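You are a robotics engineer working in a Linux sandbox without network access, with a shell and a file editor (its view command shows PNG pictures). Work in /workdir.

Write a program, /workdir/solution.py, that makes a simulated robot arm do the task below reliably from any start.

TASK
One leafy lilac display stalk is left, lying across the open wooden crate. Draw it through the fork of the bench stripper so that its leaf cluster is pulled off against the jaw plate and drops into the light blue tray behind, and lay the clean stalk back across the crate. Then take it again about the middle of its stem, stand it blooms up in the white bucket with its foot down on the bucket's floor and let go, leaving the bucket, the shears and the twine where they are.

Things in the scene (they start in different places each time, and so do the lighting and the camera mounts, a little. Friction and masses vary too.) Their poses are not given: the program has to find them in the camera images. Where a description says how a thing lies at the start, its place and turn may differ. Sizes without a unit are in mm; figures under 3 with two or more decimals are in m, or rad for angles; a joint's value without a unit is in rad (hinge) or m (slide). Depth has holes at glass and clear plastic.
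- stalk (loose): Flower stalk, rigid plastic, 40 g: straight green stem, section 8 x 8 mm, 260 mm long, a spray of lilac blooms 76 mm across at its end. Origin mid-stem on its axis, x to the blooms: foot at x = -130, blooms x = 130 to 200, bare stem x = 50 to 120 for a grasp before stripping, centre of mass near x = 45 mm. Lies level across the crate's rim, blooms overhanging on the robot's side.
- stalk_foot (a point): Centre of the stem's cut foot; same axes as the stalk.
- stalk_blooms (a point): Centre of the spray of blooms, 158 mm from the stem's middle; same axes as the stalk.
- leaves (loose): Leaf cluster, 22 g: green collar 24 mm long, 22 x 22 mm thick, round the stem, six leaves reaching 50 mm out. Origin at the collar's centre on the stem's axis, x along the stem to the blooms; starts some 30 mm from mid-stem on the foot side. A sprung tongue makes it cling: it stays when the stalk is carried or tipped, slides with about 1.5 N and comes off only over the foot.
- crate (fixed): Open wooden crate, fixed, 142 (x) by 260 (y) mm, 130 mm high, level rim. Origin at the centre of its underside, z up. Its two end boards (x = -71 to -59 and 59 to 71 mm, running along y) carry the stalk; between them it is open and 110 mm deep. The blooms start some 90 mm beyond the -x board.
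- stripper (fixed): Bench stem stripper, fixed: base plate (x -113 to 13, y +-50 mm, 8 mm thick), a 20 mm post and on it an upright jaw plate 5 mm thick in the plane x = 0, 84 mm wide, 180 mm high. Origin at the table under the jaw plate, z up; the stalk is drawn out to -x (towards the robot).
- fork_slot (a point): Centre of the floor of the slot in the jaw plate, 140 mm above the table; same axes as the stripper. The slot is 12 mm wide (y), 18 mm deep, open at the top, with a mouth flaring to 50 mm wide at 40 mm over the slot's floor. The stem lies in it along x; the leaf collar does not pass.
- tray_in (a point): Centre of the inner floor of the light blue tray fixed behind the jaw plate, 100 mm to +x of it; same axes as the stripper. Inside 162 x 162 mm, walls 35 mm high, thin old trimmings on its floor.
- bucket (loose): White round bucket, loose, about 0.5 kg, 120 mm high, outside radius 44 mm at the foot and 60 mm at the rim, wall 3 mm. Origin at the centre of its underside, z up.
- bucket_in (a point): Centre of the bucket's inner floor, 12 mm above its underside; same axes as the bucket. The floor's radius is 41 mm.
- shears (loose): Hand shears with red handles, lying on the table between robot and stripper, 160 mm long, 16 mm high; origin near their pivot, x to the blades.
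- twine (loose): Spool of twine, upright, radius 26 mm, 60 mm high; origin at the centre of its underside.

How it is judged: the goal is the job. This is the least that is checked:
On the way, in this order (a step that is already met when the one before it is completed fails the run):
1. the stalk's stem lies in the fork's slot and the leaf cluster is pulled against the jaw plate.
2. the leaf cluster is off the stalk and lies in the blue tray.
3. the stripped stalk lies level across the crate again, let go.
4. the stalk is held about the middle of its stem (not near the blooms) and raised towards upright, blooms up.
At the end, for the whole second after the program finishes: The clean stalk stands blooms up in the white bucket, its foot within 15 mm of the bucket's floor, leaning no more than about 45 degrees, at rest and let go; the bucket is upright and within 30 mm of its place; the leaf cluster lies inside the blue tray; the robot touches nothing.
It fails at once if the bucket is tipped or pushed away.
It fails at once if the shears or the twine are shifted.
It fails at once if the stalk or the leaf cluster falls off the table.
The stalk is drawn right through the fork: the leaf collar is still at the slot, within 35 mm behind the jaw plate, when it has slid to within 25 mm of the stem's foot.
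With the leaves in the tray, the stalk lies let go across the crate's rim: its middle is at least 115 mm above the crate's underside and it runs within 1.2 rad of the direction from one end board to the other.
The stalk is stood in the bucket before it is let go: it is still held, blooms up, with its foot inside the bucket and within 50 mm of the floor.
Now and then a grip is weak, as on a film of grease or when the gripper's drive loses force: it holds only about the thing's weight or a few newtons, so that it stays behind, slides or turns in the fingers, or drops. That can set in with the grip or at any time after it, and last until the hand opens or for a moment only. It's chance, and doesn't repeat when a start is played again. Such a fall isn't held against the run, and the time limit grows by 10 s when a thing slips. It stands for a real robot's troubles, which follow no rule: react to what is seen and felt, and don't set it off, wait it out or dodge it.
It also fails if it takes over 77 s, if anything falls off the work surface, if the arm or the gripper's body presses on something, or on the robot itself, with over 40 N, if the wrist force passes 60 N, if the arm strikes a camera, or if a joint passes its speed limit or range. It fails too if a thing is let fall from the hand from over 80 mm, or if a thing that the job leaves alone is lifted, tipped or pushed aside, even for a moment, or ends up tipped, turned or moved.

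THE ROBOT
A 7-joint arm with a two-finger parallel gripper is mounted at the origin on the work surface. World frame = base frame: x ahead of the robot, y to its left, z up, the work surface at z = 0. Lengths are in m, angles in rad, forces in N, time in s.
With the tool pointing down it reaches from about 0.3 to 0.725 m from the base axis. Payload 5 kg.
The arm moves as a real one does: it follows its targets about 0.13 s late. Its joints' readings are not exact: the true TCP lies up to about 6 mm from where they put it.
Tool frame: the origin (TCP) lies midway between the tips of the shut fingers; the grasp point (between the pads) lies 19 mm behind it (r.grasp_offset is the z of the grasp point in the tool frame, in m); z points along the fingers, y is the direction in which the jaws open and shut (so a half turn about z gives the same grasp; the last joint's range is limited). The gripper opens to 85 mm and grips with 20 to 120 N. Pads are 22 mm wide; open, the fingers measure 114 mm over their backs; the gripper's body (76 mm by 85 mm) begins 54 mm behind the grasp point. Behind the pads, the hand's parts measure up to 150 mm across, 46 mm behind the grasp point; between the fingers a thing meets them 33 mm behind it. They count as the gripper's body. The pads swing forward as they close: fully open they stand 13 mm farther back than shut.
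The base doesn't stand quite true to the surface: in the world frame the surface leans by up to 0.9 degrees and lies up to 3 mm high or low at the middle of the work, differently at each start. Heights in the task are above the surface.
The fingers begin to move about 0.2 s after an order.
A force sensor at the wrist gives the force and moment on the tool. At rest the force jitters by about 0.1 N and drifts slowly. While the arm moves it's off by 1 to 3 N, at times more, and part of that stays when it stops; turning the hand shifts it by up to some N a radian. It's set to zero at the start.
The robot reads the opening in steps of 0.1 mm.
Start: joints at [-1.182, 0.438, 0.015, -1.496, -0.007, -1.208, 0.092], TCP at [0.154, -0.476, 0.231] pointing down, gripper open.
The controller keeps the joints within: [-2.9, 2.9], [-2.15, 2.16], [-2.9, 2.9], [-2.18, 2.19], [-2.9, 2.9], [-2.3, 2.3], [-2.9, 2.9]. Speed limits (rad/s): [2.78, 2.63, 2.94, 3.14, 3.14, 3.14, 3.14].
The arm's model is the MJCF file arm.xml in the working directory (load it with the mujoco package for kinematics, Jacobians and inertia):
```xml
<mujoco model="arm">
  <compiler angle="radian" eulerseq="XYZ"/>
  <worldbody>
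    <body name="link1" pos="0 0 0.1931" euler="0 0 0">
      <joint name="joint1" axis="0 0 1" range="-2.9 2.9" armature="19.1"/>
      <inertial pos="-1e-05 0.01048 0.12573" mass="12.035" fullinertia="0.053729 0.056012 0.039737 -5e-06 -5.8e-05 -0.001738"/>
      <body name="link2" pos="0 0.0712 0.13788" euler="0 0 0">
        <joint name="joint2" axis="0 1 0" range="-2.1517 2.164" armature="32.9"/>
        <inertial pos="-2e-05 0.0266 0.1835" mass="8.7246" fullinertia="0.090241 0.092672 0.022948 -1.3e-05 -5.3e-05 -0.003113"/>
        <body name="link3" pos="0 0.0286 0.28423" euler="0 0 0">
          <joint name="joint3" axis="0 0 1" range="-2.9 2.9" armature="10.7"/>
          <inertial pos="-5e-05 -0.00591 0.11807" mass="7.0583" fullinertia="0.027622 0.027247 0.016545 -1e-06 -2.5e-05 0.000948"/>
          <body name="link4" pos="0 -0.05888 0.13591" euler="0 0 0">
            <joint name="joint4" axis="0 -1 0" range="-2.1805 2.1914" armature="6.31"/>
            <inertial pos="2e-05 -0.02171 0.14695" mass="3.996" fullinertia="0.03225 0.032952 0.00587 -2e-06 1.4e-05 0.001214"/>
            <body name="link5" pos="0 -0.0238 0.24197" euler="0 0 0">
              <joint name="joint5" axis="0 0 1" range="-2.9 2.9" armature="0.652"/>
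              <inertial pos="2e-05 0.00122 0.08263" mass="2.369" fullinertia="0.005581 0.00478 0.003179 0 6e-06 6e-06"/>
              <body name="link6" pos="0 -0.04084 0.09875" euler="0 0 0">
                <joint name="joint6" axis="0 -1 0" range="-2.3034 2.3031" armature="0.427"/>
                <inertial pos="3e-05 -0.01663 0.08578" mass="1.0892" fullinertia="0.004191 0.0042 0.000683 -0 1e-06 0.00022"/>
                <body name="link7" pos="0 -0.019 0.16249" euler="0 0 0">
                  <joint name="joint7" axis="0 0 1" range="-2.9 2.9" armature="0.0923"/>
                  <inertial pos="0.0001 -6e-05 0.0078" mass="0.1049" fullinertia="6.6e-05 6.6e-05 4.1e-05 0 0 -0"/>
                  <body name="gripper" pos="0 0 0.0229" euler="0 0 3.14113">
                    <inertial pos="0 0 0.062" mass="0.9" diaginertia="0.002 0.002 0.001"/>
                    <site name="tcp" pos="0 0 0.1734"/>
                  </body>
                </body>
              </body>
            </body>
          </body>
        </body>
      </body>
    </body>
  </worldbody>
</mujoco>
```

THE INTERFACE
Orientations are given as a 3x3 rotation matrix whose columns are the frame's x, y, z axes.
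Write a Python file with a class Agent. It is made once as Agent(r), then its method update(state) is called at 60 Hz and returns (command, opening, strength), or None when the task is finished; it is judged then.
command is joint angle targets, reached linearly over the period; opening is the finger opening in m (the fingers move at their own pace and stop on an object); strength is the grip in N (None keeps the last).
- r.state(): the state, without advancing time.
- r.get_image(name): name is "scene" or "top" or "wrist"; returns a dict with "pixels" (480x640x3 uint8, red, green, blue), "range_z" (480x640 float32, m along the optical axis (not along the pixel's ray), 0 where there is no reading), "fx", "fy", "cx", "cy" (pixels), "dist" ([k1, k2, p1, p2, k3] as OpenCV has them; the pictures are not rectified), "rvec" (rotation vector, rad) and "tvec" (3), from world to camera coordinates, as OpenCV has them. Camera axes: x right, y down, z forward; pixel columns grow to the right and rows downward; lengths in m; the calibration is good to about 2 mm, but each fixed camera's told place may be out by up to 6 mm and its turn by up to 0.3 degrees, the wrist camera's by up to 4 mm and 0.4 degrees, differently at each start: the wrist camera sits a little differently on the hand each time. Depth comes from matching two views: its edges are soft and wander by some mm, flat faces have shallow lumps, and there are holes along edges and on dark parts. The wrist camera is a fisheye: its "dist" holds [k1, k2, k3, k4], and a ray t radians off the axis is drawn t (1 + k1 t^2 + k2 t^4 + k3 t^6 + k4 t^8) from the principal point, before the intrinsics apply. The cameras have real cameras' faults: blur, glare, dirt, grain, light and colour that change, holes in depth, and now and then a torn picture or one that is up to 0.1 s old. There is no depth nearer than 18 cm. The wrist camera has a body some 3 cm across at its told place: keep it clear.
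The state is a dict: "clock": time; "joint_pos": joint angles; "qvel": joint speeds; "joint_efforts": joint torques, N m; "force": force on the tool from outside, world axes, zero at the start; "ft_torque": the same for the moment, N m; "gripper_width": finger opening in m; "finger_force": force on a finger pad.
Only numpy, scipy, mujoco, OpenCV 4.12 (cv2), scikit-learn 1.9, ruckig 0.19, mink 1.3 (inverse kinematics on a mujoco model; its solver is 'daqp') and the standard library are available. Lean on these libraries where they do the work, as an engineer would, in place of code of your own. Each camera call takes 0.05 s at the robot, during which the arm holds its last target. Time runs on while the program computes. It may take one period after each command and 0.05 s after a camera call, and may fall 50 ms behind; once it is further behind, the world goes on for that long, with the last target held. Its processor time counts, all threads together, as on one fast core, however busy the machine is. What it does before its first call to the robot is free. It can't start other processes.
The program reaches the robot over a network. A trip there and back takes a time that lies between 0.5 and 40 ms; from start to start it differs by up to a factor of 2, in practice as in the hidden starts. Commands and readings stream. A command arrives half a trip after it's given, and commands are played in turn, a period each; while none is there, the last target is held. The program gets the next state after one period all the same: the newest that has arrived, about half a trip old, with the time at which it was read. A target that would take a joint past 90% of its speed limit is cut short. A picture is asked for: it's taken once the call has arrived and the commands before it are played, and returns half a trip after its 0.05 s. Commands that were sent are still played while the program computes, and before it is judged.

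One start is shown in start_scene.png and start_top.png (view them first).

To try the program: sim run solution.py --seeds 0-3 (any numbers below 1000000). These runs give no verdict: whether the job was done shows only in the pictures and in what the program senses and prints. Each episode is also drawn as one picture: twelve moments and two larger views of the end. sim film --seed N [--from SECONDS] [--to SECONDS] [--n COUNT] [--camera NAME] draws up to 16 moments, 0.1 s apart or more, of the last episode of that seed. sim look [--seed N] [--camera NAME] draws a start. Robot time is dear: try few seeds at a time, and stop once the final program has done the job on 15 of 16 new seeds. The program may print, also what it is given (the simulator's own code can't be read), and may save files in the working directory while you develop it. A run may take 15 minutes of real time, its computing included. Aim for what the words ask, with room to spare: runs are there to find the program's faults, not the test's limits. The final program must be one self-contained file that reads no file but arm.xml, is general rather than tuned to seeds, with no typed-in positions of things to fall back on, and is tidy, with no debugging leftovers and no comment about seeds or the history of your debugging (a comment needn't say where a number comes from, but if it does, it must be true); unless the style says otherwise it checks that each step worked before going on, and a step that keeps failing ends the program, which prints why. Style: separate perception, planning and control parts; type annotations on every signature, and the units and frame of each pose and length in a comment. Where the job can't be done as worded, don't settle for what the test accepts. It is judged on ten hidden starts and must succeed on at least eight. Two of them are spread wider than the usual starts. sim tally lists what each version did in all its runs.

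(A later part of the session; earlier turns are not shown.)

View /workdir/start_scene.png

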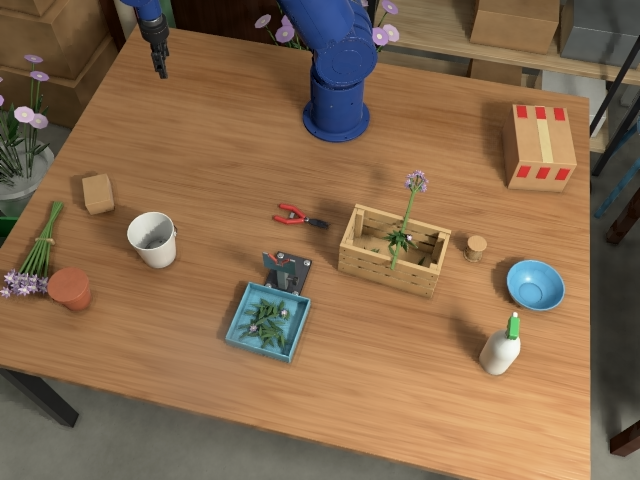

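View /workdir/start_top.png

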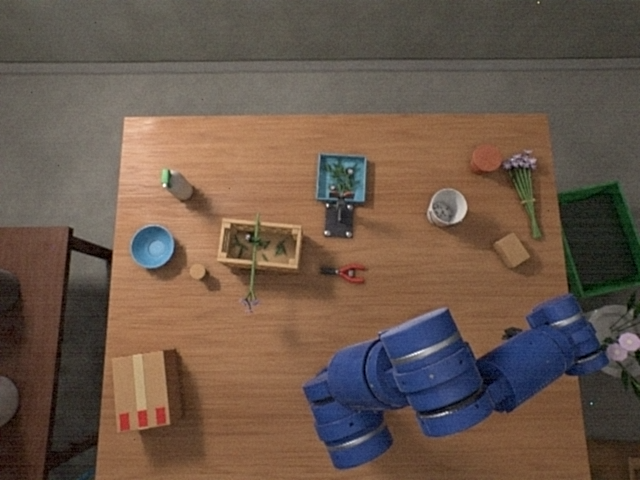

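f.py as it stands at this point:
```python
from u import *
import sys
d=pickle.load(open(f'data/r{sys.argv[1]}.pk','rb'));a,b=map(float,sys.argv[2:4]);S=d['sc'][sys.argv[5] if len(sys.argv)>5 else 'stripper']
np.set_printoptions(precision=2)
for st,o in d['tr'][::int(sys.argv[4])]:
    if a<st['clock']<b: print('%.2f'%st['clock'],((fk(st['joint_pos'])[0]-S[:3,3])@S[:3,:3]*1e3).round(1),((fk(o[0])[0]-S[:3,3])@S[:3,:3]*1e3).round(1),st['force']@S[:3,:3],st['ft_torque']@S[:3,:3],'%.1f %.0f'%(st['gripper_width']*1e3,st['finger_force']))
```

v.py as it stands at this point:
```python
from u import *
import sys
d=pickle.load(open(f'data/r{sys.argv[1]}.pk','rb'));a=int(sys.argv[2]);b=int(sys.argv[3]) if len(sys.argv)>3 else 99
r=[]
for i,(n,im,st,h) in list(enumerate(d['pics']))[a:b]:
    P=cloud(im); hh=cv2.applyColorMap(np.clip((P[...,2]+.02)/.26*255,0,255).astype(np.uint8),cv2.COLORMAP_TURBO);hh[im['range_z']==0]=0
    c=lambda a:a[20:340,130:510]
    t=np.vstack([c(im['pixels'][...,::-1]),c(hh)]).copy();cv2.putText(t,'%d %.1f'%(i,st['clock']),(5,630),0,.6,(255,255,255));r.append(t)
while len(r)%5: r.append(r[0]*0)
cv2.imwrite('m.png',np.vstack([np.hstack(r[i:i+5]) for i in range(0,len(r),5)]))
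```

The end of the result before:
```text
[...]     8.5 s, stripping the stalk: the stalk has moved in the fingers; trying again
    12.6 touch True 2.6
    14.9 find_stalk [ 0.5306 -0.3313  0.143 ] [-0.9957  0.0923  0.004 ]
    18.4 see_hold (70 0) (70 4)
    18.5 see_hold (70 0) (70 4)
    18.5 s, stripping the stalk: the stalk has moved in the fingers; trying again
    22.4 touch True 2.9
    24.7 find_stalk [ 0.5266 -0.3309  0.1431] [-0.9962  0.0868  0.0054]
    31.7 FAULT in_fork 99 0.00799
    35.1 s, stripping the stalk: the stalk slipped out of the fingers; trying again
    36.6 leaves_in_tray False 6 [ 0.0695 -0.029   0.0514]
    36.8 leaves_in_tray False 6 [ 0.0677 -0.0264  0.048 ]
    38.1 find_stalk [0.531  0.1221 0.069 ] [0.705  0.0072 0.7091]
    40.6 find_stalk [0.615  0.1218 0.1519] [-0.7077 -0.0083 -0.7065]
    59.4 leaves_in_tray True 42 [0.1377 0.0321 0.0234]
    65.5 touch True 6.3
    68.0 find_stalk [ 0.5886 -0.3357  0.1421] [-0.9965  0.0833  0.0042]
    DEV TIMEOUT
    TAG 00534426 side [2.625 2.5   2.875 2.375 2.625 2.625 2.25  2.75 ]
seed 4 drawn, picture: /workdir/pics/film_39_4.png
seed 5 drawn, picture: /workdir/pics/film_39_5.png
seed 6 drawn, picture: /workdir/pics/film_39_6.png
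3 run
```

```bash
cd /workdir; python3 f.py 4 6.6 8.2 5 crate; echo; python3 f.py 6 6.8 8.3 5 crate; echo; python3 f.py 6 16.8 18.3 5 crate; sim film --seed 6 --from 6.9 --to 8.4 --n 16 --camera wrist;  cp pics/$(ls -t pics | head -1) p.png; python3 v.py 4 23 33
```

View /workdir/p.png

View /workdir/m.png

```text
6.65 [-100.6   24.4  122.3] [-100.8   24.5  122.3] [ 2.29 -0.42  0.11] [ 0.   -0.07  0.02] 36.4 0
6.73 [-100.7   24.5  122.3] [-100.8   24.5  122.3] [ 2.29 -0.25 -0.06] [ 0.01 -0.05  0.02] 24.3 0
6.82 [-100.8   24.5  122.2] [-100.8   24.5  122.3] [ 2.26 -0.46 -0.17] [-0.02 -0.07  0.01] 11.8 0
6.90 [-100.8   24.5  122.2] [-100.8   24.5  122.3] [2.47 0.   1.13] [ 0.05 -0.1   0.03] 7.2 31
6.98 [-100.8   24.5  122.2] [-100.8   24.5  122.4] [ 2.38 -0.17  1.27] [ 0.05 -0.1   0.05] 7.2 31
7.07 [-100.8   24.5  122.3] [-100.8   24.5  124.3] [ 2.22 -0.25  1.23] [ 0.02 -0.09  0.03] 7.2 31
7.15 [-100.8   24.5  122.2] [-100.8   24.5  130.2] [ 2.37 -0.25  1.33] [ 0.03 -0.09  0.02] 7.2 31
7.23 [-100.7   24.5  122.3] [-100.9   24.6  140.4] [ 2.4  -0.12  1.18] [ 0.05 -0.1   0.03] 7.2 31
7.32 [-104.1   24.5  123.7] [-100.9   24.7  154.9] [ 2.6  -0.41 -0.7 ] [-0.01 -0.05  0.02] 7.2 30
7.40 [-105.3   24.3  132.7] [-100.9   24.9  172.7] [ 1.89 -0.55 -1.55] [0.   0.01 0.04] 7.2 30
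7.48 [-103.4   24.   148.3] [-101.   25.  191.] [ 2.19 -0.7  -0.36] [ 0.02 -0.05  0.  ] 7.2 30
7.57 [-102.5   23.6  166.7] [-101.    25.1  206.9] [ 2.4  -0.74  0.19] [-0.01 -0.03  0.02] 7.2 30
7.65 [-101.8   23.1  185.4] [-101.    25.2  218.6] [1.83 1.05 0.25] [ 0.01 -0.04  0.02] 7.2 30
7.73 [-101.    22.9  202.1] [-101.1   25.3  226. ] [ 2.51 -0.92  0.48] [-0.   -0.06  0.01] 7.2 30
7.82 [-100.5   22.9  214.8] [-101.1   25.3  229.1] [ 2.6  -0.64 -0.17] [ 0.01 -0.08  0.02] 7.1 32
7.90 [-100.6   23.5  222.8] [-101.1   25.3  229.5] [ 2.61  0.5  -0.1 ] [ 0.02 -0.03  0.01] 7.1 32
7.98 [-100.8   24.1  226.7] [-101.1   25.3  229.5] [ 2.11  0.14 -0.3 ] [ 0.02 -0.03  0.02] 7.1 32
8.07 [-101.3   24.5  227.7] [-101.1   25.3  229.5] [ 2.26 -0.64 -0.73] [ 0.   -0.04  0.04] 7.1 32
8.15 [-101.7   24.7  227.8] [-101.1   25.3  229.5] [ 2.15 -0.59 -0.65] [-0.   -0.04  0.02] 7.1 32

6.86 [-101.3  -19.4  119.5] [-101.4  -19.2  119.5] [-2.7  -0.59 -0.01] [-0.02  0.08 -0.05] 34.1 0
6.94 [-101.4  -19.4  119.4] [-101.4  -19.2  119.5] [-2.81 -0.5   0.02] [-0.02  0.09 -0.06] 21.7 0
7.03 [-101.4  -19.4  119.4] [-101.4  -19.2  119.5] [-2.97 -0.64  0.01] [-0.07  0.09 -0.06] 9.2 0
7.11 [-101.4  -19.4  119.4] [-101.4  -19.2  119.5] [-2.98 -0.25  1.37] [ 0.02  0.05 -0.05] 7.0 31
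7.19 [-101.4  -19.3  119.4] [-101.4  -19.2  119.7] [-2.96 -0.25  1.38] [ 0.04  0.04 -0.06] 7.0 31
7.28 [-101.4  -19.4  119.4] [-101.4  -19.2  122.3] [-2.75 -0.3   1.25] [ 0.04  0.06 -0.06] 7.0 31
7.36 [-101.4  -19.3  119.4] [-101.4  -19.1  129. ] [-2.95 -0.22  1.39] [ 0.03  0.06 -0.05] 7.0 31
7.44 [-101.5  -19.3  119.4] [-101.4  -19.   140.1] [-1.45 -1.39  1.36] [-0.09 -0.09 -0.05] 7.0 31
7.53 [-105.   -17.5  121.8] [-101.4  -18.9  155.3] [-3.73 -1.02 -2.57] [ 0.01  0.16 -0.05] 7.0 31
7.61 [-105.   -17.1  132.4] [-101.3  -18.8  173.1] [-3.36 -1.26 -1.81] [-0.01  0.12 -0.06] 7.0 30
7.69 [-103.3  -17.8  148.6] [-101.3  -18.7  190.5] [-2.28 -0.55 -0.85] [-0.03  0.11 -0.05] 7.0 30
7.78 [-102.4  -18.   166.8] [-101.3  -18.6  204.7] [-2.69 -0.53 -0.1 ] [ 0.02  0.11 -0.06] 7.0 31
7.86 [-101.8  -18.5  184.7] [-101.3  -18.5  214.6] [-2.71 -0.47 -0.07] [-0.02  0.09 -0.08] 7.0 30
7.94 [-101.3  -18.9  199.8] [-101.2  -18.5  220.1] [-2.53 -1.03  0.36] [-0.02  0.05 -0.06] 6.9 32
8.03 [-100.9  -18.9  210.5] [-101.2  -18.5  221.8] [-2.94 -0.82 -0.38] [-0.    0.09 -0.06] 6.9 32
8.11 [-101.   -18.8  216.9] [-101.2  -18.5  221.9] [-3.09 -0.76  0.14] [ 0.    0.11 -0.06] 6.9 32
8.19 [-101.2  -18.7  219.5] [-101.2  -18.5  221.9] [-2.99 -0.73 -0.08] [-0.01  0.12 -0.05] 6.9 32
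8.28 [-101.7  -18.4  220. ] [-101.2  -18.5  221.9] [-2.85 -0.47 -0.78] [-0.    0.1  -0.05] 6.9 32

16.84 [-95.1  -0.9 120. ] [-95.4  -0.8 120.1] [-2.91 -0.83  0.14] [-0.03  0.1  -0.07] 38.6 0
16.93 [-95.3  -1.1 120.1] [-95.4  -0.8 120.1] [-3.01 -0.95  0.09] [-0.03  0.09 -0.06] 26.7 0
17.01 [-95.3  -1.1 120.2] [-95.4  -0.8 120.1] [-3.07 -1.07  0.11] [-0.03  0.09 -0.08] 14.2 0
17.09 [-95.3  -1.1 120.2] [-95.4  -0.8 120.1] [-3.03 -0.74  1.67] [-0.03  0.05 -0.08] 7.0 31
17.18 [-95.3  -1.2 120.2] [-95.4  -0.8 120.1] [-2.99 -0.58  1.57] [ 0.01  0.05 -0.05] 7.0 31
17.26 [-95.3  -1.1 120.2] [-95.4  -0.8 121.4] [-3.24 -0.96  0.7 ] [-0.05  0.11 -0.07] 7.0 31
17.34 [-95.3  -1.2 120.2] [-95.4  -0.7 126.4] [-3.24 -1.    0.85] [-0.03  0.08 -0.08] 7.0 31
17.43 [-95.3  -1.2 120.2] [-95.3  -0.7 135.7] [-2.96 -0.88  0.26] [-0.03  0.07 -0.07] 7.5 19
17.51 [-97.6  -0.  120.7] [-95.3  -0.6 149.4] [-2.27 -0.27 -1.55] [-0.03  0.06 -0.08] 7.5 19
17.59 [-100.3    1.2  127.6] [-95.3  -0.4 166.4] [-3.15 -0.63 -1.73] [ 0.03  0.14 -0.06] 7.5 18
17.68 [-98.7   0.5 142.2] [-95.3  -0.3 184.2] [-4.25 -0.89 -2.52] [-0.02  0.08 -0.07] 6.9 32
17.76 [-97.5  -0.1 160. ] [-95.2  -0.2 199.9] [-2.23 -0.62 -0.3 ] [-0.02  0.07 -0.07] 6.9 32
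17.84 [-96.8  -0.3 178.1] [-95.2  -0.1 211.3] [-3.63 -0.62 -0.19] [-0.03  0.12 -0.08] 6.9 32
17.93 [-96.1  -0.7 194.4] [-95.2  -0.1 218.5] [-2.86 -2.18 -0.11] [-0.03  0.11 -0.07] 6.9 32
18.01 [-95.6  -0.9 206.9] [-95.2  -0.  221.4] [-2.92 -1.05  0.1 ] [-0.01  0.12 -0.07] 6.9 32
18.09 [-95.7  -0.8 214.9] [-95.2  -0.  221.7] [-2.87 -0.87 -0.14] [-0.02  0.12 -0.07] 6.9 32
18.18 [-95.7  -0.8 218.9] [-95.2  -0.  221.7] [-2.98 -1.37 -0.11] [-0.02  0.12 -0.07] 6.9 32
18.26 [-96.1  -0.6 219.9] [-95.2  -0.  221.7] [-3.16 -0.91 -0.48] [-0.02  0.12 -0.1 ] 6.9 32
picture: /workdir/pics/part_6_6.png
```

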